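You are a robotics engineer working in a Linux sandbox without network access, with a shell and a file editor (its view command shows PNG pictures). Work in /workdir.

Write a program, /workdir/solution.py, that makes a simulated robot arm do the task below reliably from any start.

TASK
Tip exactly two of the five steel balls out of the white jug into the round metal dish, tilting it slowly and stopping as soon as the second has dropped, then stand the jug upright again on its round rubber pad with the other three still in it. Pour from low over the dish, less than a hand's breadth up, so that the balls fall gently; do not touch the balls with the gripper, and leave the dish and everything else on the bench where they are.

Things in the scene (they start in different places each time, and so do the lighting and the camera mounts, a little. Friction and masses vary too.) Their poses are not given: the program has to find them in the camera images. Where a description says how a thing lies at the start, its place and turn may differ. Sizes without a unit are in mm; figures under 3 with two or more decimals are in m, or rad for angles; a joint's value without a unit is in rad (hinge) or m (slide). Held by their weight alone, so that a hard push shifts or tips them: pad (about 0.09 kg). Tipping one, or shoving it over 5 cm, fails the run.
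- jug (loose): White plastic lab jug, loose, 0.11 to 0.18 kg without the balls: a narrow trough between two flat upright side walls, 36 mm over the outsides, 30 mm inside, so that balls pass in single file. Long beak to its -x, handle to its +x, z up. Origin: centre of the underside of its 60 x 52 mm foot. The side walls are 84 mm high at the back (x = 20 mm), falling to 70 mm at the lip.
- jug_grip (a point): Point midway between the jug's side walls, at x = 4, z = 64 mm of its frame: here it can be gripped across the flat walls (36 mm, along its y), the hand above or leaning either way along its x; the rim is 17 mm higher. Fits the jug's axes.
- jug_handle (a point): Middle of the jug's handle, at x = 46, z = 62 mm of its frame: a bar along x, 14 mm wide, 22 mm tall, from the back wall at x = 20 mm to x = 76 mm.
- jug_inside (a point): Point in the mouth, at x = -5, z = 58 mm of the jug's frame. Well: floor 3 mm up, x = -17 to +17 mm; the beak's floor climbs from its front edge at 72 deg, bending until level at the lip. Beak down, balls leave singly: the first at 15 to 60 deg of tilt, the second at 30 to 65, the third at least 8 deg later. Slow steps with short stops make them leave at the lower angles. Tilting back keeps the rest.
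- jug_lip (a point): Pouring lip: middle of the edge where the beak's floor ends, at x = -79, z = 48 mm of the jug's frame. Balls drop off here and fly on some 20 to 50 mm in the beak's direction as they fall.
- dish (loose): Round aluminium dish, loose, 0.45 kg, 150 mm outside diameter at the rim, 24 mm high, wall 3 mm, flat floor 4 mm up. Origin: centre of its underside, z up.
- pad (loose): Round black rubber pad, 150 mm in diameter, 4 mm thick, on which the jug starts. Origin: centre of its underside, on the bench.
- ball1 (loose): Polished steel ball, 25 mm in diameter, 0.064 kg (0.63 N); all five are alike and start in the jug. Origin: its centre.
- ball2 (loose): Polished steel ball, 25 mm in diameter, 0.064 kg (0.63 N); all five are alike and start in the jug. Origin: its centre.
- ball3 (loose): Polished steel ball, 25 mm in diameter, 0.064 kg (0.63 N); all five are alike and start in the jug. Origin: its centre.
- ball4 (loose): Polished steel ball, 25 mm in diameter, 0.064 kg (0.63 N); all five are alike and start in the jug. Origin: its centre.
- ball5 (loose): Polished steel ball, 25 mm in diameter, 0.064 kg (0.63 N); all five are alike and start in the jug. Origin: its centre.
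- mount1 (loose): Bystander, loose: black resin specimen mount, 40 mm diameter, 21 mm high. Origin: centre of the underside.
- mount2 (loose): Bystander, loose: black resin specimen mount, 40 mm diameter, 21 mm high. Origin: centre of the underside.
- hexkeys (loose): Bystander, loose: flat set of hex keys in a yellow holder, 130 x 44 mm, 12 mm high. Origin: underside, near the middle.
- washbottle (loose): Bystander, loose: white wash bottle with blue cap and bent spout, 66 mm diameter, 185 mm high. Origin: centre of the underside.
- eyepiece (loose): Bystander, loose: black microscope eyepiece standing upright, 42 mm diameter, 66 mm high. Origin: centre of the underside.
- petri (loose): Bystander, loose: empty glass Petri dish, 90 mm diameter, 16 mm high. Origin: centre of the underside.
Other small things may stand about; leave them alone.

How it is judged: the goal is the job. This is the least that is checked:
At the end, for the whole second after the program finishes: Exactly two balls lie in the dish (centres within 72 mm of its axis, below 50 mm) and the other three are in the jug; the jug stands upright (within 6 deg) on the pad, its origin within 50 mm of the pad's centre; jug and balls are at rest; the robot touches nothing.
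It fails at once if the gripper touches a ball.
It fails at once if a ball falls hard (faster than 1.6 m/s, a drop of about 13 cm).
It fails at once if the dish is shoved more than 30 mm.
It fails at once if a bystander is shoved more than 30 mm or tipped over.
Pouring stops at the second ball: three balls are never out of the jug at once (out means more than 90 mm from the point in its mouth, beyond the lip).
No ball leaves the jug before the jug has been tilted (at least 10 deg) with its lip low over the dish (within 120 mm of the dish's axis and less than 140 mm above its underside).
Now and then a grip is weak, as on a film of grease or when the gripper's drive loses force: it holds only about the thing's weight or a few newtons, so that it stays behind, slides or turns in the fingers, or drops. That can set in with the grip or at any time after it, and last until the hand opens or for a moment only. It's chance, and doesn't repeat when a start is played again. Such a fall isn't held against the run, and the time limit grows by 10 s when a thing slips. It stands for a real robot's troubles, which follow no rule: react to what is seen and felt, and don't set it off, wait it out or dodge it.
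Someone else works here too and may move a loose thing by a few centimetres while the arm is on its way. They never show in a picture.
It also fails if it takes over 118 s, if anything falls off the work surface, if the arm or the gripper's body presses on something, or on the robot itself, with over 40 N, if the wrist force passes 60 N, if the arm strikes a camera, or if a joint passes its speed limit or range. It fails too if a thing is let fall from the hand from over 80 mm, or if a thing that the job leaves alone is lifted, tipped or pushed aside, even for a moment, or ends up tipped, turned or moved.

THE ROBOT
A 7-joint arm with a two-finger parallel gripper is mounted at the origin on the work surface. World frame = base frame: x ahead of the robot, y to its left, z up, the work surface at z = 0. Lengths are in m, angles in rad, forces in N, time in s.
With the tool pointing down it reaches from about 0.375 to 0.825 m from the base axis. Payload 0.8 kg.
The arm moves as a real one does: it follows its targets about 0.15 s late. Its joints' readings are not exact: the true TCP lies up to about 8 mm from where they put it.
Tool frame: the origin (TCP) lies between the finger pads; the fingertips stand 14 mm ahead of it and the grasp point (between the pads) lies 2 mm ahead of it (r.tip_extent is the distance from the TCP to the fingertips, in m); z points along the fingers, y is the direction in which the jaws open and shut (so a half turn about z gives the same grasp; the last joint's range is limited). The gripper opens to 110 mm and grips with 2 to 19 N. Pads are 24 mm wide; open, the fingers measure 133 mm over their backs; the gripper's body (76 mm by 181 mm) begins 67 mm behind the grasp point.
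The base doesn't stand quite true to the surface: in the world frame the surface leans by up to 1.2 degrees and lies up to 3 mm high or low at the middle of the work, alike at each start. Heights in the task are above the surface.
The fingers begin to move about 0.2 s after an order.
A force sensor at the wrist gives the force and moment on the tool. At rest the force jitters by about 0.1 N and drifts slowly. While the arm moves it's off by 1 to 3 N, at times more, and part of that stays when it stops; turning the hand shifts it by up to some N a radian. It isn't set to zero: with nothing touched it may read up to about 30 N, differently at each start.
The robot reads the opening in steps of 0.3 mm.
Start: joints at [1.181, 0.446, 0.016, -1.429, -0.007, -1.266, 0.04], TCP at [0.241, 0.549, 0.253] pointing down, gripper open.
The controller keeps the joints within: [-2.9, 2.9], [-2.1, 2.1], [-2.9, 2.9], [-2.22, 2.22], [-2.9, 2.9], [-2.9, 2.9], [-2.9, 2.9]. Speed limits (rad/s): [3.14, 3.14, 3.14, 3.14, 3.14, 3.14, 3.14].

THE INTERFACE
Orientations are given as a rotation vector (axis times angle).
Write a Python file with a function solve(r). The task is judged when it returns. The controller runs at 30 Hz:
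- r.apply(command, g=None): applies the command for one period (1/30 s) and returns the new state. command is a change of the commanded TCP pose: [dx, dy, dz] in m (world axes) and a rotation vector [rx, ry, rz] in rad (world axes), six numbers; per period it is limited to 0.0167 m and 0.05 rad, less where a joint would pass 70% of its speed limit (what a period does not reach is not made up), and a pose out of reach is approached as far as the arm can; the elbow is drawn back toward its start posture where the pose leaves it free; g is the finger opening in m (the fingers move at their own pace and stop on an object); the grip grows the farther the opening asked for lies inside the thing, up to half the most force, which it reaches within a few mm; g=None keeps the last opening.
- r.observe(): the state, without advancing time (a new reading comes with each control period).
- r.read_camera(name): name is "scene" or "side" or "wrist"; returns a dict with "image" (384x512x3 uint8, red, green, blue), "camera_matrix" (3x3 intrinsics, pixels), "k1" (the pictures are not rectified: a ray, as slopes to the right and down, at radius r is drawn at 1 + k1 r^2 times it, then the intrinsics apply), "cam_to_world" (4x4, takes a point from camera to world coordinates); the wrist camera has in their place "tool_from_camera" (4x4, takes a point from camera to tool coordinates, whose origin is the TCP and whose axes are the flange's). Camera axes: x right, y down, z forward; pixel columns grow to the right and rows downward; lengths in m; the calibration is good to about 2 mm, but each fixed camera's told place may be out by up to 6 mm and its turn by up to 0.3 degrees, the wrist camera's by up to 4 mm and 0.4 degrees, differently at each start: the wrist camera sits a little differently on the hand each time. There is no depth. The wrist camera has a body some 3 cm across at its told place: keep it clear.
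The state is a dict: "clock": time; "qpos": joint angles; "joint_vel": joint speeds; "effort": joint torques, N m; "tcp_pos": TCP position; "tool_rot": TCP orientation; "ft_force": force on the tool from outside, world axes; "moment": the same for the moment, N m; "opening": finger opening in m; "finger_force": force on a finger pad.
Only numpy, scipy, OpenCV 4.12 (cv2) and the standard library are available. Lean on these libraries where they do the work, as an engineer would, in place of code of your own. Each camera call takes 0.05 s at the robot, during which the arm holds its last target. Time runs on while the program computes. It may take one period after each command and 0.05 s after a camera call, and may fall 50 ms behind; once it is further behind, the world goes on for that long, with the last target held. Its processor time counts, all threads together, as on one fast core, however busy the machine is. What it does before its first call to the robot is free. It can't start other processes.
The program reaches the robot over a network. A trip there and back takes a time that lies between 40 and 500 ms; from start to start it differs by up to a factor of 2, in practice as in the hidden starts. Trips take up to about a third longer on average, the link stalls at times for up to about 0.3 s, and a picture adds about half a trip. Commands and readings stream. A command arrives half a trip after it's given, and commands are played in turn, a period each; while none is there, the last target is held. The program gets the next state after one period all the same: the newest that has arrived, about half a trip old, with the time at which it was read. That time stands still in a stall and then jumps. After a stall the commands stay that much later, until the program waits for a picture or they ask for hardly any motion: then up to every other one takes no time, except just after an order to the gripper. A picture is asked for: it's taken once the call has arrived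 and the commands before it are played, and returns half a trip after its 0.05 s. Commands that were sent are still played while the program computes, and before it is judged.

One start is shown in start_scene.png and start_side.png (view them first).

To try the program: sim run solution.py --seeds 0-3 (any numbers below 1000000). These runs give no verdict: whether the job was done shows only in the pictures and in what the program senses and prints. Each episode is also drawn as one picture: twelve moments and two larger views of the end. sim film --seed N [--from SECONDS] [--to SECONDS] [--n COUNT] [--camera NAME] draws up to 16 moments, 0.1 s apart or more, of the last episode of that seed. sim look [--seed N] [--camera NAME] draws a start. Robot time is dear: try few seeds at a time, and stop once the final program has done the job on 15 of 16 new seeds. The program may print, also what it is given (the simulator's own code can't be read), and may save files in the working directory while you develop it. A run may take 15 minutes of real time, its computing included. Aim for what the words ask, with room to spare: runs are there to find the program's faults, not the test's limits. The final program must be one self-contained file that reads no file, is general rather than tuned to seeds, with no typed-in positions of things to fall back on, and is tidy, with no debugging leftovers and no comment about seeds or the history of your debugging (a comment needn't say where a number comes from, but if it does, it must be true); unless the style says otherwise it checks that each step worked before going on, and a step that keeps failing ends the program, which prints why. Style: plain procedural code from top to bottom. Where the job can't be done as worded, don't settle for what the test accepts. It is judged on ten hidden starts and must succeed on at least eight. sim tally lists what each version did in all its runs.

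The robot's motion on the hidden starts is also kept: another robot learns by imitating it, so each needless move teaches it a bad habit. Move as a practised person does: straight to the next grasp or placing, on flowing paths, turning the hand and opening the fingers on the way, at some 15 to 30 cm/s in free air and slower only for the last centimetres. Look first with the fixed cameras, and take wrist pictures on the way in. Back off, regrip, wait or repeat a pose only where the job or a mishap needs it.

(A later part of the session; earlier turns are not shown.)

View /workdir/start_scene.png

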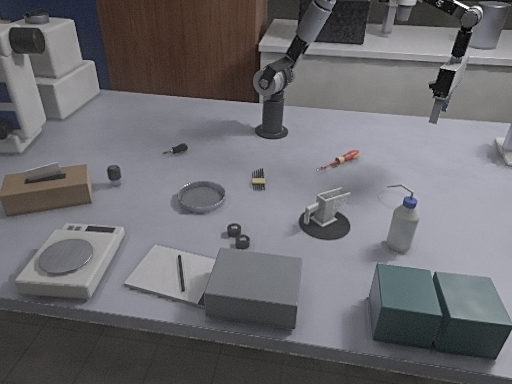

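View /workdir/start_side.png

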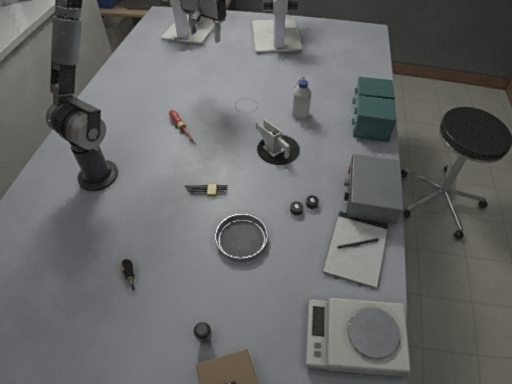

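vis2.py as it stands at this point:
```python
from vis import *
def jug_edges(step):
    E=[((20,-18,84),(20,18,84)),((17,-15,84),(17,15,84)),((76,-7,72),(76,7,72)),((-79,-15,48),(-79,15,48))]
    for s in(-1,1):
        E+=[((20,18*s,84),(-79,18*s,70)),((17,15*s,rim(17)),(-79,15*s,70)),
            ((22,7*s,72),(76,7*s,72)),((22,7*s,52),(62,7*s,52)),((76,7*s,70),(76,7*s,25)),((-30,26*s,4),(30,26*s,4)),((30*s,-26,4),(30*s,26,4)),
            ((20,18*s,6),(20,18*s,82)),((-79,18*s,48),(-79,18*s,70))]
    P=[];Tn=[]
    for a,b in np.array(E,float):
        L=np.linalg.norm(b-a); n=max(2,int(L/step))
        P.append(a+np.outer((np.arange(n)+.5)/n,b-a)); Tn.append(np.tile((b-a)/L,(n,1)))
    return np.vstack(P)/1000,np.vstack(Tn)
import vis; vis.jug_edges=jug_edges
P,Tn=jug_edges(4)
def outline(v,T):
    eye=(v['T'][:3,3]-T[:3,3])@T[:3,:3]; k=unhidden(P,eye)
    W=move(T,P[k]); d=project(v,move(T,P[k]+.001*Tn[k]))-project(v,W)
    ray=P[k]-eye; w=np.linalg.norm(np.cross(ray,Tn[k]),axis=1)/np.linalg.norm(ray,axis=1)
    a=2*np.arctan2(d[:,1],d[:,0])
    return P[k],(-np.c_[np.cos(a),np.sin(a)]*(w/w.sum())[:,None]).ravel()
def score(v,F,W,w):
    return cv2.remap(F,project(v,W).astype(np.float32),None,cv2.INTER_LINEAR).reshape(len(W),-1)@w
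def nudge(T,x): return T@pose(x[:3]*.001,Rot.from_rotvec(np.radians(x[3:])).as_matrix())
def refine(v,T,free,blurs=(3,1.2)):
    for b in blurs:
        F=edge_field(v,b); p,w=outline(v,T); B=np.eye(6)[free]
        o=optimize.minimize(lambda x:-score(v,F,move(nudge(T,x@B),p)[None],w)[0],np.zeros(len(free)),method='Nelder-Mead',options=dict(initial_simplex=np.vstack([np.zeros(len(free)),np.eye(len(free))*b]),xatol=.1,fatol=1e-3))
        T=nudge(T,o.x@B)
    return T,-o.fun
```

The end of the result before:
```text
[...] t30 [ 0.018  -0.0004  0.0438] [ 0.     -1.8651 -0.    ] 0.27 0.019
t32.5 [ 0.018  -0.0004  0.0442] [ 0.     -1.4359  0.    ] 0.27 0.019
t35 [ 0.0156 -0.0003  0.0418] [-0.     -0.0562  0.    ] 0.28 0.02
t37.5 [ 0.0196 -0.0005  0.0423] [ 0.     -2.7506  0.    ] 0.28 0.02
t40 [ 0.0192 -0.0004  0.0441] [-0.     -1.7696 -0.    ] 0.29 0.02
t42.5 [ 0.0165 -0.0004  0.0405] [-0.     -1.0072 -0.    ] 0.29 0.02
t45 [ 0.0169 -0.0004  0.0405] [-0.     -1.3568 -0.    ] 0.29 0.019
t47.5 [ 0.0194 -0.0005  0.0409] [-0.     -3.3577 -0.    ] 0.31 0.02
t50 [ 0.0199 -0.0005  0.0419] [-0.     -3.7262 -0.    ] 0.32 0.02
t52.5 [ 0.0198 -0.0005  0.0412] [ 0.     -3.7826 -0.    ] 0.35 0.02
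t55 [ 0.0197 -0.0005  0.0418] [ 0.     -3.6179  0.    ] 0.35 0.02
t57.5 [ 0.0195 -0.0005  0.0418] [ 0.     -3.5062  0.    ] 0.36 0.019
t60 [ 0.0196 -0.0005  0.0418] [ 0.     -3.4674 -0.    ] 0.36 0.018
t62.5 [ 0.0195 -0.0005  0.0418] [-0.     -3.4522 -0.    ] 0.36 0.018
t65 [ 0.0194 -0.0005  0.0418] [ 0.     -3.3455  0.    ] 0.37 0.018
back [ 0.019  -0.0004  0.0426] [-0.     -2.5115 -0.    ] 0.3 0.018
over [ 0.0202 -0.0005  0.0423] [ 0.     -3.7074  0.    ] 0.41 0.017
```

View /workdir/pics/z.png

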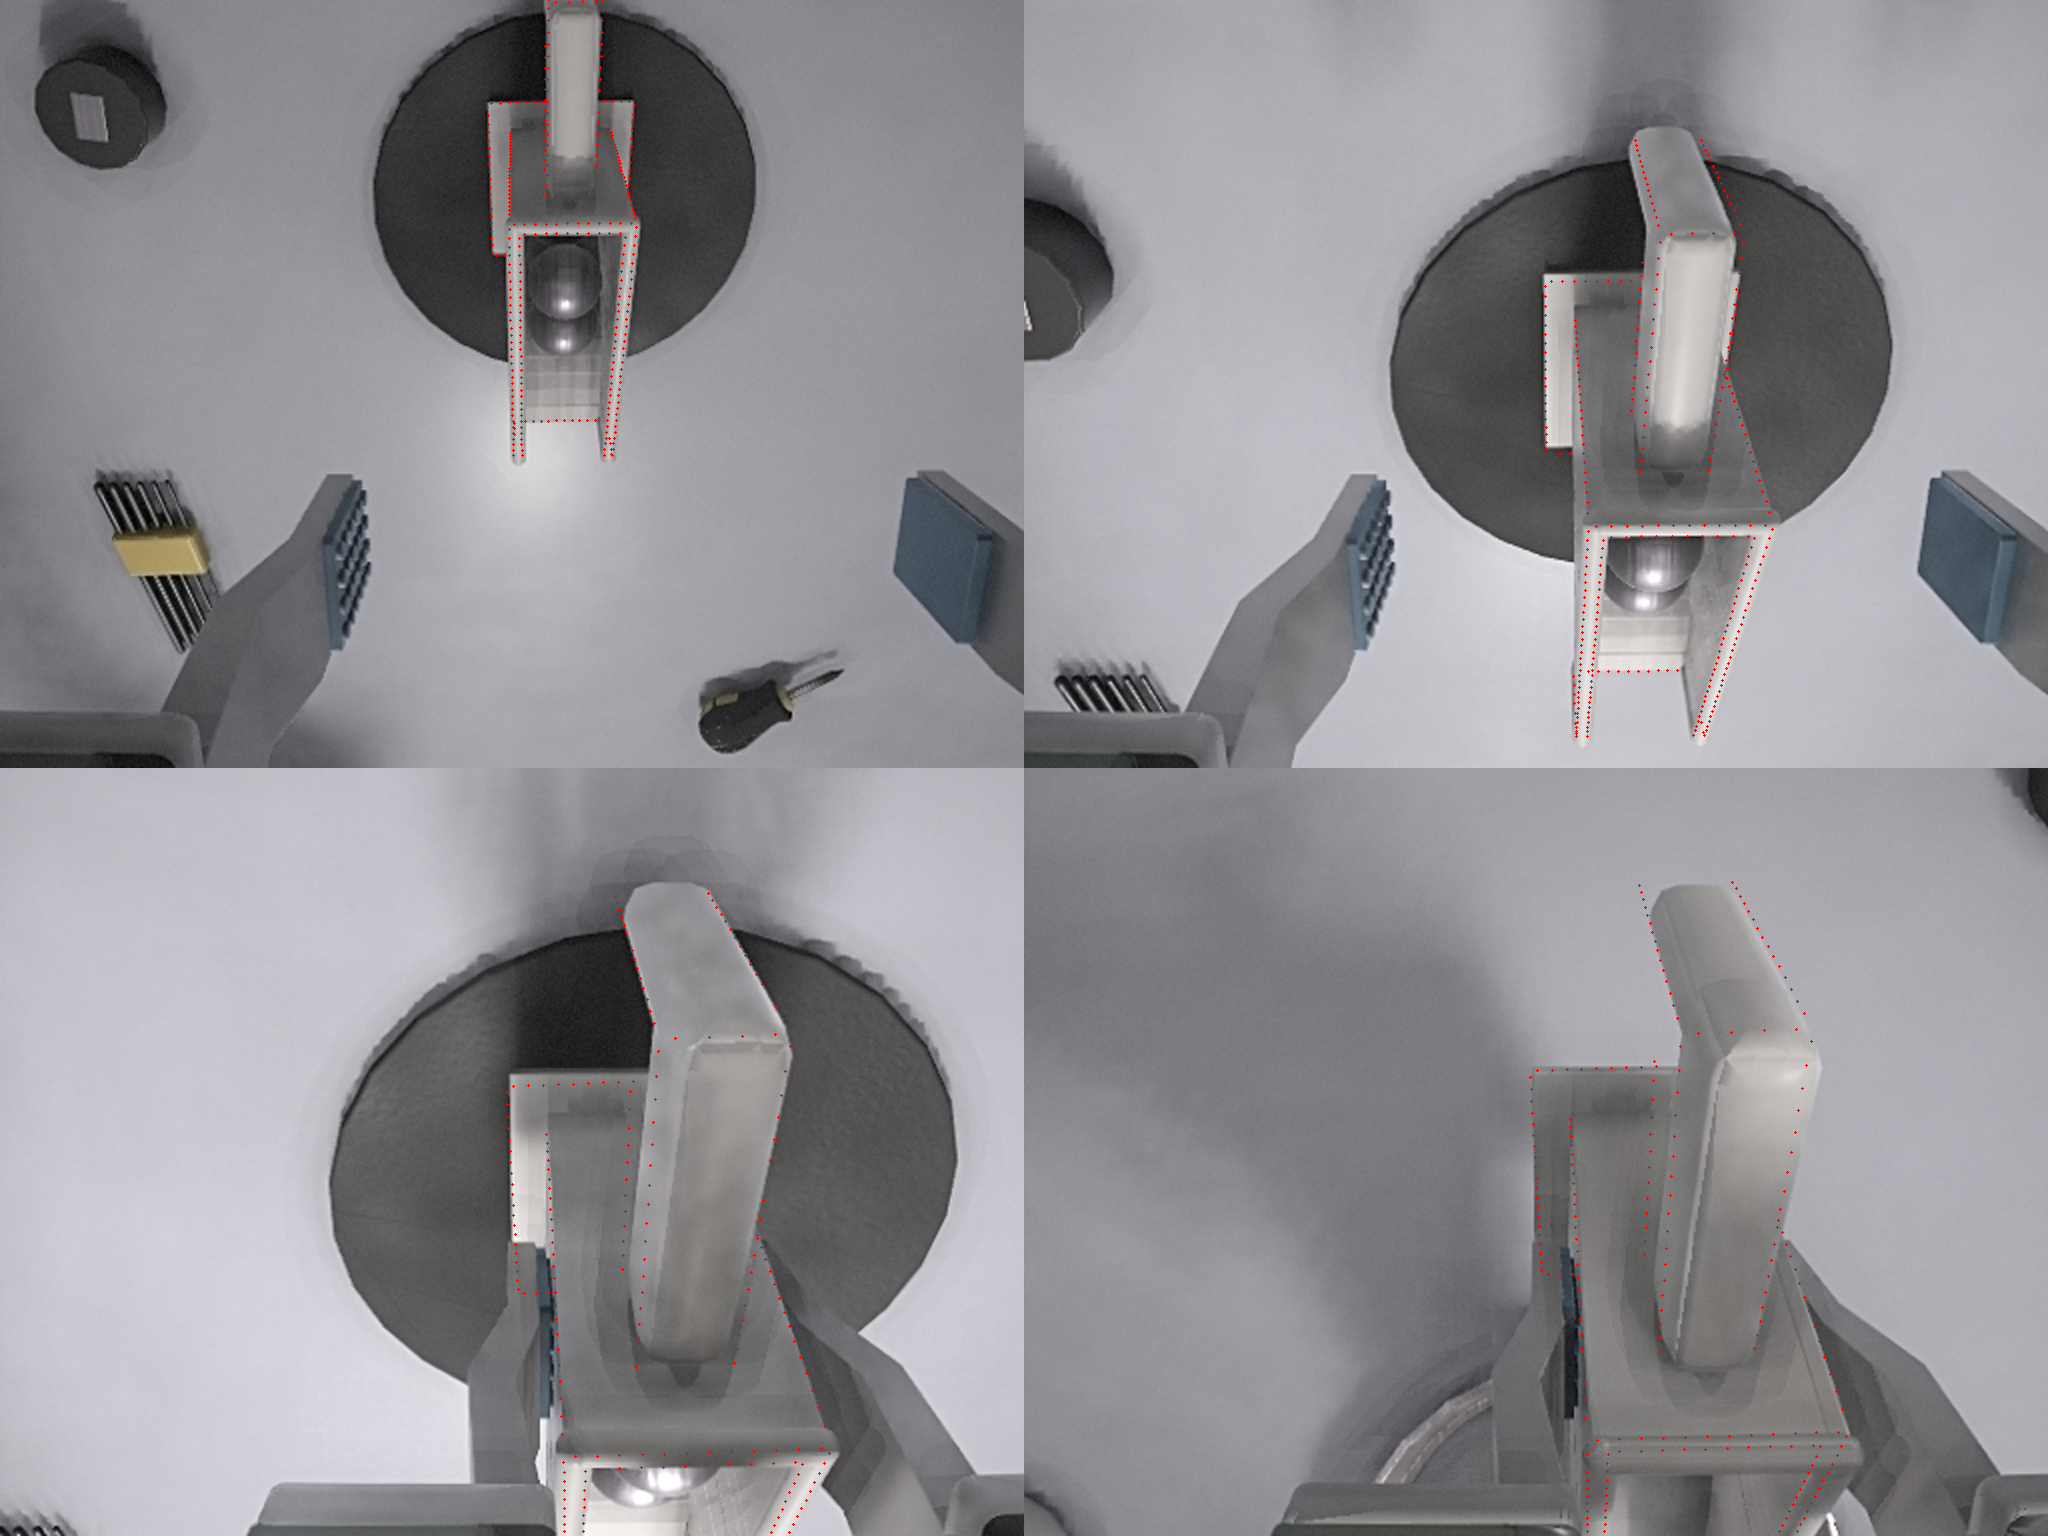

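```bash
cd /workdir; cat > solution.py <<'E'
"""Tip two of the five steel balls from the jug into the dish and stand the jug back on its pad.

The pad, the dish and the jug are found by matching their outlines to the edges in the pictures.
The jug is carried low and tilted about its lip in small steps. At each stop the wrist sensor
weighs it, which counts the balls, and the wrist camera checks that it has not slipped.
Poses are 4x4 matrices; "hold" is the jug's pose in the tool frame.
"""
import itertools

import cv2
import numpy as np
from scipy import optimize
from scipy.spatial.transform import Rotation

PERIOD = 1 / 30
UP = np.array([0.0, 0.0, 1.0])

# The things
DISC_RADIUS = 0.075                         # of both the pad and the dish
PAD_HEIGHT, DISH_HEIGHT = 0.004, 0.024
JUG_WIDTH = 0.036
LIP = np.array([-0.079, 0.0, 0.048])        # in the jug's frame
FOOT_FRONT = np.array([-0.030, 0.0, 0.0])
BALL_WEIGHT = 0.63
WANTED = 2

# Grasping and carrying
GRIP = np.array([-0.004, 0.0, 0.052])       # a little above the centre of mass, so the jug hangs upright
FINGERS_DOWN = np.diag([1.0, -1.0, -1.0])   # tool axes in the jug's frame, camera over the handle
OPEN, SHUT = 0.105, 0.028
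FIRM_GRIP = 7.0                             # N on a pad
STANDOFF = 0.075                            # of the hand above its grasp, for looking
CLEARANCE = 0.038                           # of the foot above the bench: over the low things, yet a short fall
SLIP_SHIFT, SLIP_TURN = 0.005, np.radians(6)
MAX_GRASPS = 5

# Pouring
POUR_BEARING = np.radians(80)               # of the handle from straight outwards; keeps the wrist within reach
LIP_SHORT = 0.030                           # the lip stays this far short of the dish's centre
LIP_LOWEST = 0.048
TILTS = np.radians(np.arange(10, 71, 2.5))

# Weighing
BALL_ARM = 0.165                            # from the force sensor to the top balls, along the tool
TILT_MOMENT = 1.5                           # N m per sine of tilt, of the hand with a full jug

# Least outline scores that count as a sighting
DISC_SEEN, JUG_SEEN, HELD_JUG_SEEN = 0.25, 0.40, 0.22


class GiveUp(Exception):
    """A step has failed for good."""


# ---------------------------------------------------------------- geometry

def pose(position=(0, 0, 0), rotation=np.eye(3)):
    T = np.eye(4)
    T[:3, :3], T[:3, 3] = rotation, position
    return T


def turn(x=0.0, y=0.0, z=0.0):
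    return Rotation.from_rotvec([x, y, z]).as_matrix()


def turn_between(A, B):
    """Rotation vector, in the parent's axes, that takes pose A to pose B."""
    return Rotation.from_matrix(B[:3, :3] @ A[:3, :3].T).as_rotvec()


def transform(T, points):
    return points @ T[:3, :3].T + T[:3, 3]


def raised(T, height):
    return pose(height * UP) @ T


def heading(T):
    return np.arctan2(T[1, 0], T[0, 0])


def blend(A, B, u):
    return pose((1 - u) * A[:3, 3] + u * B[:3, 3], turn(*(u * turn_between(A, B))) @ A[:3, :3])


def ease(u):
    """Minimum-jerk progress from 0 to 1."""
    u = np.clip(u, 0.0, 1.0)
    return u ** 3 * (10 - 15 * u + 6 * u * u)


def tool_pose(state):
    return pose(state["tcp_pos"], turn(*state["tool_rot"]))


# ---------------------------------------------------------------- pictures

def look(arm, name):
    """Take a picture; the view holds its log brightness and the camera's pose in the world."""
    shot = arm["robot"].read_camera(name)
    tool = tool_pose(arm["robot"].observe())
    grey = cv2.cvtColor(shot["image"], cv2.COLOR_RGB2GRAY).astype(np.float32)
    camera = tool @ shot["tool_from_camera"] if name == "wrist" else shot["cam_to_world"]
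    return {"grey": np.log(grey + 20), "K": shot["camera_matrix"], "k1": shot["k1"],
            "camera": camera, "tool": tool}


def project(view, points):
    local = transform(np.linalg.inv(view["camera"]), points)
    depth = np.maximum(local[..., 2], 1e-3)
    x, y = local[..., 0] / depth, local[..., 1] / depth
    scale = 1 + view["k1"] * np.minimum(x * x + y * y, 1.5)
    K = view["K"]
    return np.stack([K[0, 0] * scale * x + K[0, 2], K[1, 1] * scale * y + K[1, 2]], -1)


def sample(image, view, points):
    return cv2.remap(image, project(view, points).astype(np.float32), None, cv2.INTER_LINEAR)


def edge_directions(grey):
    """Brightness gradients as complex numbers, of length near 1 on any clear edge."""
    smooth = cv2.GaussianBlur(grey, (0, 0), 0.7)
    gradient = (cv2.Sobel(smooth, cv2.CV_32F, 1, 0) + 1j * cv2.Sobel(smooth, cv2.CV_32F, 0, 1)) / 8
    return gradient / np.sqrt(np.abs(gradient) ** 2 + 0.02 ** 2)


def channels(field):
    return np.dstack([field.real, field.imag]).astype(np.float32)


def plan_grid(centre, reach, cell=0.002):
    """Points of a level square about centre."""
    steps = np.arange(-round(reach / cell), round(reach / cell) + 1) * cell
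    return centre + np.stack(np.meshgrid(steps, steps, [0.0]), -1)[:, :, 0]


def plan_edges(view, grid, dark):
    """Edges as seen from above on the grid; only a dark thing's edges keep their sign."""
    edges = edge_directions(sample(view["grey"], view, grid))
    return channels(edges if dark else edges ** 2)


def disc_scores(view, grid, dark):
    """How well a disc's outline matches the picture, for each grid point as its centre."""
    points = plan_grid(np.zeros(3), DISC_RADIUS + 0.008)
    spokes = points[..., 0] + 1j * points[..., 1]
    ring = np.exp(-0.5 * ((np.abs(spokes) - DISC_RADIUS + (0 if dark else 0.001)) / 0.002) ** 2)
    kernel = channels(np.exp((1j if dark else 2j) * np.angle(spokes)) * ring / ring.sum())
    edges = plan_edges(view, grid, dark)
    return sum(cv2.filter2D(edges[..., i], -1, kernel[..., i]) for i in range(2))


def best_point(grid, scores):
    index = np.unravel_index(scores.argmax(), scores.shape)
    return grid[index], scores[index]


def find_disc(views, name, height, dark, taken=None):
    """The disc's top centre as each fixed camera sees it, anywhere within the arm's reach."""
    grid = plan_grid(np.array([0.5, 0.0, height]), 0.55)
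    radius = np.hypot(grid[..., 0], grid[..., 1])
    allowed = (radius > 0.3) & (radius < 0.8)
    if taken is not None:
        allowed &= np.linalg.norm(grid - taken, axis=-1) > 2 * DISC_RADIUS - 0.01
    scores = [disc_scores(view, grid, dark) for view in views]
    agreed = np.mean([cv2.dilate(s, np.ones((11, 11))) for s in scores], axis=0)
    centre, score = best_point(grid, agreed * allowed)
    if score < DISC_SEEN:
        raise GiveUp(f"the {name} is not to be seen")
    near = np.linalg.norm(grid - centre, axis=-1) < 0.03
    return np.array([best_point(grid, s * near)[0] for s in scores])


def triangulate(views, points):
    """The point nearest to the cameras' rays through the points that each of them saw."""
    rays = [p - view["camera"][:3, 3] for view, p in zip(views, points)]
    across = [np.eye(3) - np.outer(ray, ray) / (ray @ ray) for ray in rays]
    return np.linalg.solve(sum(across), sum(a @ p for a, p in zip(across, points)))


def find_pad_below(view, pad):
    """The pad's top centre in a wrist picture, or None."""
    grid = plan_grid(pad, DISC_RADIUS + 0.08)
    near = np.linalg.norm(grid - pad, axis=-1) < 0.07
    centre, score = best_point(grid, disc_scores(view, grid, dark=True) * near)
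    return centre if score > DISC_SEEN else None


def dish_shift(before, now, centre):
    """How far the dish has moved between two pictures of a fixed camera, and the match's quality."""
    patch = plan_grid(centre, DISC_RADIUS + 0.008)
    on_dish = np.linalg.norm(patch - centre, axis=-1) < DISC_RADIUS + 0.006
    template = plan_edges(before, patch, dark=False) * on_dish[..., None]
    edges = plan_edges(now, plan_grid(centre, DISC_RADIUS + 0.068), dark=False)
    scores = cv2.matchTemplate(edges, template, cv2.TM_CCORR) / (template ** 2).sum()
    return best_point(plan_grid(np.zeros(3), 0.06), scores)


# ---------------------------------------------------------------- the jug's outline

def jug_model():
    """Points, directions and rounding radii along the jug's edges, and boxes that can hide them."""
    edges = [((18.5, -16, 84), (18.5, 16, 84), 1.8), ((73, -4, 70), (73, 4, 70), 3),
             ((-79, -15, 48), (-79, 15, 48), 0)]
    for s in (-1, 1):
        edges += [((18.5, 16.5 * s, 84), (-79, 16.5 * s, 70), 1.8),     # rim
                  ((20, 18 * s, 6), (20, 18 * s, 80), 0),               # back corner
                  ((-79, 18 * s, 48), (-79, 18 * s, 68), 0),            # end of the beak
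                  ((24, 4 * s, 70), (73, 4 * s, 70), 3),                # handle
                  ((24, 4 * s, 54), (62, 4 * s, 54), 3),
                  ((73, 4 * s, 68), (73, 4 * s, 25), 3),
                  ((-30, 26 * s, 3), (30, 26 * s, 3), 0),               # foot
                  ((30 * s, -26, 3), (30 * s, 26, 3), 0)]
    rows = []
    for start, end, radius in edges:
        along = np.subtract(end, start)
        length = np.linalg.norm(along)
        count = max(2, int(length / 4))
        for u, side in itertools.product((np.arange(count) + 0.5) / count, {radius, -radius}):
            rows.append(np.r_[(start + u * along) / 1000, along / length, side / 1000])
    boxes = np.array([[[-20, -17.5, 4], [19.5, 17.5, 76]], [[-78, -17, 49], [-20, -15, 66]],
                      [[-78, 15, 49], [-20, 17, 66]], [[-50, -17, 38], [-20, 17, 46]],
                      [[20, -5.8, 52.2], [74.8, 5.8, 71.8]], [[66, -5.8, 22], [74.8, 5.8, 60]]]) / 1000
    rows = np.array(rows)
    return rows[:, :3], rows[:, 3:6], rows[:, 6:], boxes


JUG_MODEL = jug_model()


def jug_outline(view, jug):
    """The jug's visible edge points, in its frame, and weights that score an edge field at them."""
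    points, along, radius, boxes = JUG_MODEL
    eye = transform(np.linalg.inv(jug), view["camera"][:3, 3])
    across = np.cross(eye - points, along)
    span = np.linalg.norm(across, axis=1)
    points = points + radius * across / span[:, None]
    ends = (boxes - points[:, None, None]) / (eye - points + 1e-12)[:, None, None]
    enter, leave = ends.min(2).max(2), ends.max(2).min(2)
    seen = ~((enter < leave) & (leave > 0)).any(1)
    points, along, span = points[seen], along[seen], span[seen]
    step = project(view, transform(jug, points + 0.001 * along)) - project(view, transform(jug, points))
    normals = -np.exp(2j * np.arctan2(step[:, 1], step[:, 0]))
    share = span / np.linalg.norm(eye - points, axis=1)
    return points, channels(normals * share / share.sum()).ravel()


def edge_field(view, blur):
    if "edges" not in view:
        view["edges"] = channels(edge_directions(view["grey"]) ** 2)
    return cv2.GaussianBlur(view["edges"], (0, 0), blur)


def outline_scores(view, jugs, shifts, blur):
    """Score of each of the jug poses (rows) moved by each of the shifts (columns)."""
    field = edge_field(view, blur)
    scores = []
    for jug in jugs:
        points, weights = jug_outline(view, jug)
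        found = sample(field, view, transform(jug, points) + shifts[:, None])
        scores.append(found.reshape(len(shifts), -1) @ weights)
    return np.array(scores)


def best_pose(jugs, shifts, scores):
    row, column = np.unravel_index(scores.argmax(), scores.shape)
    return pose(shifts[column]) @ jugs[row], scores[row, column]


def refine_jug(view, jug, free):
    """Climb to the best match; free lists which of x, y, z, roll, pitch, yaw may change."""
    def nudged(start, values):
        change = values @ np.eye(6)[free]
        return start @ pose(change[:3] / 1000, turn(*np.radians(change[3:])))

    def misfit(values, start, field, points, weights):
        return -sample(field, view, transform(nudged(start, values), points)[None]).ravel() @ weights

    for blur in (3.0, 1.2):
        simplex = blur * np.eye(len(free) + 1, len(free), -1)
        fit = optimize.minimize(misfit, simplex[0], (jug, edge_field(view, blur), *jug_outline(view, jug)),
                                "Nelder-Mead", options={"initial_simplex": simplex, "xatol": 0.1, "fatol": 1e-3})
        jug = nudged(jug, fit.x)
    return jug, -fit.fun


def find_jug(views, centres, reach):
    """The upright jug in the fixed cameras, near the point that each of them has in centres."""
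    shifts = plan_grid(np.zeros(3), reach, 0.004).reshape(-1, 3)
    turns = [turn(z=yaw) for yaw in np.radians(np.arange(-180, 180, 6))]
    scores = np.mean([outline_scores(view, [pose(centre, R) for R in turns], shifts, 0.9)
                      for view, centre in zip(views, centres)], axis=0)
    jug, score = best_pose([pose(np.mean(centres, axis=0), R) for R in turns], shifts, scores)
    if score < 0.8 * JUG_SEEN:
        raise GiveUp("no upright jug is to be seen")
    return jug


def find_jug_below(view, guess):
    """The upright jug in a wrist picture, or None; looks near the guess first, then more widely."""
    for reach, degrees in ((0.015, 9), (0.06, 30)):
        shifts = plan_grid(np.zeros(3), reach, 0.003).reshape(-1, 3)
        jugs = [guess @ pose(rotation=turn(z=yaw)) for yaw in np.radians(np.arange(-degrees, degrees + 1, 3))]
        jug, _ = best_pose(jugs, shifts, outline_scores(view, jugs, shifts, 3.0))
        jug, score = refine_jug(view, jug, [0, 1, 2, 5])
        if score > JUG_SEEN:
            return jug
    return None


def find_hold(view, hold):
    """The jug's pose between the fingers, where it can only slide and pitch, or None if it is gone."""
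    expected = view["tool"] @ hold
    jug, score = refine_jug(view, expected, [0, 2, 4])
    if score < HELD_JUG_SEEN + 0.1:
        x, z = np.meshgrid(np.arange(-0.03, 0.031, 0.003), np.arange(-0.045, 0.007, 0.003))
        shifts = np.c_[x.ravel(), z.ravel()] @ expected[:3, [0, 2]].T
        jugs = [expected @ pose(GRIP, turn(y=pitch)) @ pose(-GRIP) for pitch in np.radians(np.arange(-32, 57, 4))]
        other, _ = best_pose(jugs, shifts, outline_scores(view, jugs, shifts, 4.0))
        other, other_score = refine_jug(view, other, [0, 2, 4])
        if other_score > score:
            jug, score = other, other_score
    return np.linalg.inv(view["tool"]) @ jug if score > HELD_JUG_SEEN else None


def has_slipped(hold, before):
    shift = np.linalg.norm(transform(hold, GRIP) - transform(before, GRIP))
    return shift > SLIP_SHIFT or np.linalg.norm(turn_between(before, hold)) > SLIP_TURN


# ---------------------------------------------------------------- moving and feeling

def command(arm, target, opening=None):
    """Send one period's step to the target pose; the readings are kept in arm["states"]."""
    step = np.r_[target[:3, 3] - arm["target"][:3, 3], turn_between(arm["target"], target)]
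    state = arm["robot"].apply(step, opening)
    arm["target"] = target
    if state["clock"] > arm["states"][-1]["clock"]:
        arm["states"].append(state)


def follow(arm, path, duration, opening=None, alarm=None):
    """Follow path(time). Brakes and returns False if the alarm goes off."""
    time, pace, alarmed = 0.0, 1.0, False
    while time < duration and pace > 0:
        time += pace * PERIOD
        command(arm, path(min(time, duration)), opening)
        alarmed = alarmed or bool(alarm and alarm())
        pace -= 0.2 * alarmed
    return not alarmed


def travel_time(A, B, speed):
    """For a mean speed, but long enough for a gentle start and for the hand's turn."""
    distance = np.linalg.norm(B[:3, 3] - A[:3, 3])
    return max(0.3, distance / speed, 2.8 * np.sqrt(distance), np.linalg.norm(turn_between(A, B)) / 0.75)


def go(arm, goal, opening=None, alarm=None, speed=0.22):
    start = arm["target"]
    duration = travel_time(start, goal, speed)
    return follow(arm, lambda t: blend(start, goal, ease(t / duration)), duration, opening, alarm)


def wait_until(arm, done, limit, opening=None):
    for _ in range(round(limit / PERIOD)):
        command(arm, arm["target"], opening)
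        if done():
            return True
    return False


def recent(arm, key, count=4):
    return np.array([state[key] for state in arm["states"][-count:]])


def lift_force(arm, count=4):
    return recent(arm, "ft_force", count)[:, 2].mean()


def grip_is_firm(arm):
    return recent(arm, "finger_force", 3).max() > FIRM_GRIP and abs(recent(arm, "opening", 1)[0] - JUG_WIDTH) < 0.003


def load_alarm(arm):
    """An alarm for carrying: the grip fades, or the jug's weight leaves the hand."""
    return lambda: not grip_is_firm(arm) or lift_force(arm, 6) > arm["empty force"] - 1.0


# ---------------------------------------------------------------- counting the balls

def count_poured(weighings):
    """The likeliest number of balls poured, and its lead (in chi-square) over the next likeliest.

    Rows of weighings: grasp number, tilt, moment about the tilt axis, vertical force. A ball that
    leaves takes its weight off the force and, with the hand leaning, off the moment. Every choice
    of the stops at which balls left is tried against both, allowing for the sensor's errors.
    """
    grasp, tilt, moment, force = np.array(weighings).T
    count = len(tilt)
    sine, cosine = np.sin(tilt), np.cos(tilt)
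    same_grasp = grasp[:, None] == grasp
    settling = same_grasp * np.exp(-np.abs(tilt[:, None] - tilt) / 0.25)    # balls shifting in the jug
    moment_spread = (0.005 ** 2 * np.eye(count) + 0.008 ** 2 * settling + same_grasp
                     + 0.08 ** 2 * np.outer(sine, sine) + 0.03 ** 2 * np.outer(cosine, cosine))
    force_spread = 0.22 ** 2 * np.eye(count) + 30 ** 2 * same_grasp + 1.5 ** 2 * np.outer(tilt, tilt)
    moment_trust, force_trust = np.linalg.inv(moment_spread), np.linalg.inv(force_spread)

    chances = np.flatnonzero(np.maximum.accumulate(tilt) > TILTS[0] - 0.01)
    costs = []
    for poured in range(WANTED + 1):
        stops = np.array(list(itertools.combinations_with_replacement(chances, poured)), dtype=int)
        lost = BALL_WEIGHT * (np.arange(count) >= stops[:, :, None]).sum(1)
        moment_error = moment - TILT_MOMENT * sine + lost * (BALL_ARM * sine - 0.006 * cosine)
        force_error = force - force[0] - lost
        misfit = (moment_error @ moment_trust * moment_error + force_error @ force_trust * force_error).sum(1)
        costs.append(misfit.min() + 4 * poured)
    best, second = np.argsort(costs)[:2]
    return int(best), costs[second] - costs[best]


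def weigh(arm, axis, since):
    """Moment about the axis and vertical force, once the arm and the balls have come to rest."""
    def at_rest():
        fresh = recent(arm, "clock", 6)[0] > since + 0.17
        return fresh and np.ptp(recent(arm, "moment", 6) @ axis) < 0.03

    wait_until(arm, at_rest, 1.5)
    return (recent(arm, "moment", 6) @ axis).mean(), lift_force(arm, 6)


# ---------------------------------------------------------------- the steps of the job

def grasp_pose(jug):
    return jug @ pose(GRIP, FINGERS_DOWN)


def go_above(arm, jug):
    """Sweep to the looking pose over the jug, staying high until the hand is nearly there."""
    start, goal = arm["target"], raised(grasp_pose(jug), STANDOFF)
    duration = travel_time(start, goal, 0.22)
    drop = max(start[2, 3] - goal[2, 3], 0.0)

    def path(t):
        u = ease(t / duration)
        return raised(blend(start, goal, u), drop * (u - u ** 3))

    follow(arm, path, duration, OPEN)


def let_go(arm):
    """Open the fingers and draw the hand up to the looking height."""
    if not wait_until(arm, lambda: recent(arm, "opening", 1)[0] > JUG_WIDTH + 0.008, 2.0, OPEN):
        raise GiveUp("the fingers do not open")
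    go(arm, raised(arm["target"], STANDOFF))


def locate_jug(arm, guess):
    """The standing jug as seen from above, asking the fixed cameras if it is not under the hand."""
    jug = find_jug_below(look(arm, "wrist"), guess)
    if jug is None:
        guess = find_jug([look(arm, "scene"), look(arm, "side")], [guess[:3, 3]] * 2, 0.10)
        go_above(arm, guess)
        jug = find_jug_below(look(arm, "wrist"), guess)
    if jug is None:
        raise GiveUp("the jug is not standing under the hand")
    return jug


def take_jug(arm, jug):
    """Go down and grip the jug. Returns the hold, or None if the grip is not sound."""
    arm["empty force"] = arm["robot"].observe()["ft_force"][2]
    start, goal = arm["target"], grasp_pose(jug)
    duration = travel_time(start, goal, 0.09)

    def path(t):
        u = t / duration
        height = (start[2, 3] - goal[2, 3]) * (ease(1.6 * u) - ease(u))     # line up before the rim
        return raised(blend(start, goal, ease(1.6 * u)), height)

    if not follow(arm, path, duration, alarm=lambda: lift_force(arm, 2) > arm["empty force"] + 6):
        return None
    if not wait_until(arm, lambda: grip_is_firm(arm), 1.6, SHUT):
        return None
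    view = look(arm, "wrist")
    held, score = refine_jug(view, view["tool"] @ np.linalg.inv(goal) @ jug, [0, 1, 2, 5])
    hold = np.linalg.inv(view["tool"]) @ held
    if score < HELD_JUG_SEEN or np.linalg.norm(transform(hold, GRIP)) > 0.010:
        return None
    return hold


def check_hold(arm):
    """Look at the jug in the hand and update arm["hold"]. True if it is still held as it was gripped."""
    arm["view"] = look(arm, "wrist")
    hold = find_hold(arm["view"], arm["hold"])
    if hold is None or has_slipped(hold, arm["hold"]):
        arm["hold"] = hold
        return False
    return grip_is_firm(arm)


def pouring_pose(dish, yaw, tilt):
    """The jug's pose at a tilt: its lip over the dish, as low as its foot allows."""
    rotation = turn(z=yaw) @ turn(y=-tilt)
    height = max(LIP_LOWEST, CLEARANCE + (rotation @ (LIP - FOOT_FRONT))[2])
    return pose(dish + turn(z=yaw) @ [LIP_SHORT, 0, height] - rotation @ LIP, rotation)


def recheck_dish(arm, bench):
    """Follow the dish if it has been moved. False if it cannot be seen."""
    for name, before, centre in bench["dish views"]:
        shift, score = dish_shift(before, look(arm, name), centre)
        if score > 0.35:
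            bench["dish"] = bench["dish at start"] + shift
            return True
    return False


def pour(arm, bench, weighings, number):
    """Carry the jug to the dish and tilt it until the second ball is out.

    Returns whether that was reached, and the tilt that the jug is left at.
    """
    to_tool = np.linalg.inv(arm["hold"])
    yaw = bench["pour yaw"]
    axis = turn(z=yaw)[:, 1]
    if not go(arm, pouring_pose(bench["dish"], yaw, 0.0) @ to_tool, alarm=load_alarm(arm), speed=0.18):
        check_hold(arm)
        return False, 0.0
    if not check_hold(arm):
        return False, 0.0
    stopped = arm["robot"].observe()["clock"]
    if not recheck_dish(arm, bench):
        print("The dish is not to be seen under the jug.")
        return False, 0.0
    weighings.append((number, 0.0, *weigh(arm, axis, stopped)))

    for last, tilt in zip(np.r_[0.0, TILTS], TILTS):
        start, goal = arm["target"], pouring_pose(bench["dish"], yaw, tilt) @ to_tool
        duration = max(0.3, (tilt - last) / 0.25, 3.5 * np.sqrt(np.linalg.norm(goal[:3, 3] - start[:3, 3])))
        follow(arm, lambda t: blend(start, goal, ease(t / duration)), duration)
        if not check_hold(arm):
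            return False, tilt
        stopped = arm["robot"].observe()["clock"]
        for _ in range(3):
            weighings.append((number, tilt, *weigh(arm, axis, stopped)))
            poured, lead = count_poured(weighings)
            if poured < WANTED or lead > 8:
                break
            stopped = arm["robot"].observe()["clock"]
        if poured == WANTED:
            print(f"The second ball was out at {np.degrees(tilt):.1f} degrees.")
            return True, tilt
    bench["trouble"] = "two balls had not left the jug at the steepest tilt"
    return False, tilt


def carry_to(arm, goal):
    """Right the jug about its lip and, in the same movement, carry it to the goal pose."""
    to_tool = np.linalg.inv(arm["hold"])
    start = arm["target"] @ arm["hold"]
    level = turn(z=heading(start))
    tilt = np.arcsin(start[2, 0])
    lip = transform(start, LIP)
    upright = pose(np.r_[(lip - level @ LIP)[:2], goal[2, 3]], level)
    righting = 1.6 * np.sqrt(abs(tilt))
    delay, travel = 0.55 * righting, travel_time(upright, goal, 0.18)

    def path(t):
        u = ease(t / max(righting, 0.4))
        tilted = blend(start @ pose(LIP), upright @ pose(LIP), u) @ pose(-LIP)
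        return blend(upright, goal, ease((t - delay) / travel)) @ np.linalg.inv(upright) @ tilted @ to_tool

    firm = grip_is_firm(arm)
    return follow(arm, path, max(righting, 0.4, delay + travel), alarm=load_alarm(arm) if firm else None)


def set_down(arm, spot):
    """Lower the jug to the spot until the surface is felt to carry it."""
    def supported():
        return lift_force(arm, 3) > arm["empty force"] - 1.2

    goal = spot @ np.linalg.inv(arm["hold"])
    go(arm, raised(goal, -0.0005), alarm=lambda: lift_force(arm, 2) > arm["empty force"] + 3, speed=0.04)
    for _ in range(8):
        if wait_until(arm, supported, 0.5):
            return
        go(arm, raised(arm["target"], -0.002))
    raise GiveUp("nothing is felt under the jug")


def put_back(arm, bench):
    """Stand the held jug on its pad and let go. Returns where it should now be standing."""
    jug = arm["target"] @ np.linalg.inv(grasp_pose(np.eye(4)))
    for _ in range(3):
        if arm["hold"] is None:
            break
        jug = arm["target"] @ arm["hold"]
        if jug[2, 3] < bench["pad"][2] + 0.002 and jug[2, 2] > 0.99:    # it has slid down onto its foot
            break
        spot = pose(bench["pad"], turn(z=bench["jug yaw"]))
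        if np.linalg.norm((jug[:3, 3] - spot[:3, 3])[:2]) > 0.045:
            arrived = carry_to(arm, pose(bench["carry height"] * UP - spot[2, 3] * UP) @ spot)
            check_hold(arm)
            if not arrived or arm["hold"] is None:
                continue
        pad = find_pad_below(arm["view"], bench["pad"])
        if pad is not None:
            bench["pad"] = pad
        jug = pose(bench["pad"], turn(z=bench["jug yaw"]))
        set_down(arm, jug)
        break
    let_go(arm)
    return pose([*jug[:2, 3], bench["pad"][2]], turn(z=heading(jug)))


def survey(arm):
    """Find the pad, the dish and the jug with the fixed cameras."""
    names = ("scene", "side")
    views = [look(arm, name) for name in names]
    pads = find_disc(views, "pad", PAD_HEIGHT, dark=True)
    dishes = find_disc(views, "dish", DISH_HEIGHT, dark=False, taken=pads[0])
    pad, dish = triangulate(views, pads), triangulate(views, dishes) - DISH_HEIGHT * UP
    jug = find_jug(views, pads, 0.04)
    jug[:3, 3] += pad - pads.mean(axis=0)
    side = np.sign(np.cross(dish, pad)[2])                              # pour from the pad's side of the dish
    return jug, {"pad": pad, "dish": dish, "dish views": list(zip(names, views, dishes)),
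                 "pour yaw": np.arctan2(dish[1], dish[0]) + side * POUR_BEARING, "trouble": None}


def do_job(arm):
    jug, bench = survey(arm)
    go_above(arm, jug)
    jug = locate_jug(arm, jug)

    # The wrist camera gives the pad's true height; the bench leans too little for the dish's to differ much.
    rise = np.clip(bench["dish"][2] - (bench["pad"][2] - PAD_HEIGHT), -0.004, 0.008)
    bench["pad"][2] = jug[2, 3]
    bench["dish"][2] = jug[2, 3] - PAD_HEIGHT + rise
    bench["dish at start"] = bench["dish"]
    bench["carry height"] = jug[2, 3] - PAD_HEIGHT + CLEARANCE
    bench["jug yaw"] = heading(jug)

    weighings, poured = [], False
    for number in range(MAX_GRASPS):
        arm["hold"] = take_jug(arm, jug)
        if arm["hold"] is None:
            print("The grip is not sound; taking the jug again.")
            let_go(arm)
        else:
            go(arm, raised(arm["target"], bench["carry height"] - jug[2, 3]), speed=0.06)
            if check_hold(arm) and not poured:
                poured, _ = pour(arm, bench, weighings, number)
            jug = put_back(arm, bench)
        if bench["trouble"]:
            raise GiveUp(bench["trouble"])
        jug = locate_jug(arm, jug)
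        if poured and np.linalg.norm((jug[:3, 3] - bench["pad"])[:2]) < 0.03:
            print("Two balls are poured and the jug stands on its pad.")
            return
    raise GiveUp(f"the job was not done in {MAX_GRASPS} grasps")


def solve(r):
    state = r.observe()
    arm = {"robot": r, "target": tool_pose(state), "states": [state]}
    try:
        do_job(arm)
    except GiveUp as reason:
        print(f"Stopped: {reason}.")
E
cat > wrap.py <<'E'


import pickle, time as _time
_solve = solve
class _Rec:
    def __init__(s, r): s.r=r; s.log=[]; s.pics=[]; s.tip_extent=r.tip_extent
    def observe(s): return s.r.observe()
    def apply(s, c, g=None):
        st=s.r.apply(c,g); s.log.append((st,np.array(c),g)); return st
    def read_camera(s, n):
        sh=s.r.read_camera(n); s.pics.append((n,sh,s.r.observe(),len(s.log))); return sh
_CALLS=[]
def _spy(name, show):
    f=globals()[name]
    def g(*a, **k):
        o=f(*a,**k); _CALLS.append((name,_R.observe()['clock'],len(_R.pics)-1,show(a,o))); return o
    globals()[name]=g
def solve(r):
    global _R
    _R=_Rec(r)
    _spy('refine_jug',lambda a,o:(np.linalg.inv(a[0]['tool'])@o[0],o[0],o[1]))
    _spy('count_poured',lambda a,o:(list(a[0]),o))
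    for n in('dish_shift','find_pad_below','find_jug','triangulate','follow','check_hold','set_down','let_go'): _spy(n,lambda a,o:o)
    try: _solve(_R)
    finally:
        for n in('scene','side'): _R.read_camera(n)
        fn='data/r_%d.pkl'%(_time.time()*1000); pickle.dump((_R.log,_R.pics,_CALLS),open(fn,'wb')); print(fn)
E
cat > t5.py <<'E'
from solution import *
import pickle,glob,time
np.set_printoptions(precision=3,suppress=True,linewidth=200)
class R:
    def __init__(s,d): s.d=d
    def read_camera(s,n): return s.d[n]
    def observe(s): return s.d['s']
for i,f in enumerate(sorted(glob.glob('data/g_*'))):
    t=time.process_time(); jug,b=survey({'robot':R(pickle.load(open(f,'rb')))})
    print(i,b['pad'],b['dish'],jug[:3,3],np.degrees([heading(jug),b['pour yaw']]).round(),round(time.process_time()-t,2))
E
OMP_NUM_THREADS=1 OPENBLAS_NUM_THREADS=1 python3 t5.py
```

```text
0 [ 0.64  -0.112 -0.001] [ 0.457  0.109 -0.009] [ 0.648 -0.128 -0.001] [ 12. -67.] 0.99
1 [0.589 0.099 0.008] [ 0.436 -0.226 -0.012] [0.597 0.115 0.008] [-72.  53.] 0.97
2 [0.555 0.147 0.003] [ 0.394 -0.247 -0.005] [0.547 0.155 0.003] [-48.  48.] 0.95
3 [ 0.577 -0.196  0.005] [ 0.502  0.257 -0.005] [ 0.589 -0.192  0.005] [  0. -53.] 0.98
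4 [0.53  0.174 0.   ] [ 0.449 -0.138 -0.004] [0.546 0.162 0.   ] [24. 63.] 0.98
5 [ 0.534 -0.238  0.01 ] [ 0.572  0.118 -0.004] [ 0.518 -0.214  0.01 ] [-36. -68.] 0.98
6 [0.595 0.193 0.002] [ 0.499 -0.172 -0.014] [0.607 0.197 0.002] [-6. 61.] 0.96
7 [0.598 0.074 0.005] [ 0.491 -0.159  0.001] [0.602 0.058 0.005] [12. 62.] 0.91
8 [ 0.479  0.137 -0.009] [ 0.429 -0.188 -0.011] [ 0.463  0.141 -0.009] [-42.  56.] 0.96
9 [ 0.463  0.239 -0.002] [ 0.562 -0.139 -0.006] [ 0.447  0.231 -0.002] [-24.  66.] 1.0
10 [ 0.533 -0.159  0.005] [ 0.498  0.254 -0.007] [ 0.529 -0.139  0.005] [-12. -53.] 0.9
11 [ 0.422 -0.313  0.009] [ 0.359  0.257 -0.001] [ 0.438 -0.317  0.009] [-24. -44.] 0.95
12 [ 0.472  0.282 -0.003] [ 0.534 -0.154 -0.01 ] [ 0.468  0.286 -0.003] [-36.  64.] 0.95
13 [ 0.465 -0.339  0.004] [ 0.519  0.332 -0.009] [ 0.489 -0.323  0.004] [ 18. -47.] 1.04
14 [ 0.492  0.271 -0.001] [ 0.581 -0.188 -0.008] [ 0.484  0.287 -0.001] [48. 62.] 0.98
15 [ 0.538  0.34  -0.006] [ 0.57 -0.2  -0.01] [ 0.558  0.352 -0.006] [-12.  61.] 0.98
16 [ 0.534 -0.259 -0.003] [ 0.441  0.173 -0.015] [ 0.522 -0.243 -0.003] [  0. -59.] 0.94
17 [ 0.535  0.262 -0.002] [ 0.508 -0.206 -0.006] [ 0.515  0.258 -0.002] [ 6. 58.] 0.94
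18 [ 0.552  0.25  -0.001] [ 0.462 -0.091 -0.007] [ 0.552  0.234 -0.001] [24. 69.] 1.01
19 [0.537 0.125 0.007] [ 0.477 -0.322  0.   ] [0.537 0.145 0.007] [-36.  46.] 0.98
20 [ 0.499  0.284 -0.003] [ 0.504 -0.283 -0.014] [ 0.511  0.296 -0.003] [30. 51.] 1.05
21 [ 0.455  0.277 -0.003] [ 0.538 -0.251 -0.004] [ 0.463  0.281 -0.003] [ 6. 55.] 1.0
22 [0.518 0.184 0.002] [ 0.511 -0.253  0.003] [0.498 0.188 0.002] [-42.  54.] 1.04
23 [ 0.479  0.142 -0.006] [ 0.566 -0.151 -0.009] [ 0.491  0.138 -0.006] [-24.  65.] 1.06
24 [ 0.447 -0.24   0.002] [ 0.431  0.245 -0.013] [ 0.455 -0.228  0.002] [ -6. -50.] 1.03
25 [0.573 0.063 0.005] [ 0.399 -0.201 -0.002] [0.557 0.059 0.005] [18. 53.] 1.05
26 [ 0.561 -0.152  0.   ] [ 0.505  0.247 -0.016] [ 0.557 -0.164  0.   ] [-24. -54.] 1.02
27 [ 0.501  0.215 -0.008] [ 0.48  -0.252 -0.01 ] [ 0.493  0.235 -0.008] [-36.  52.] 1.02
```

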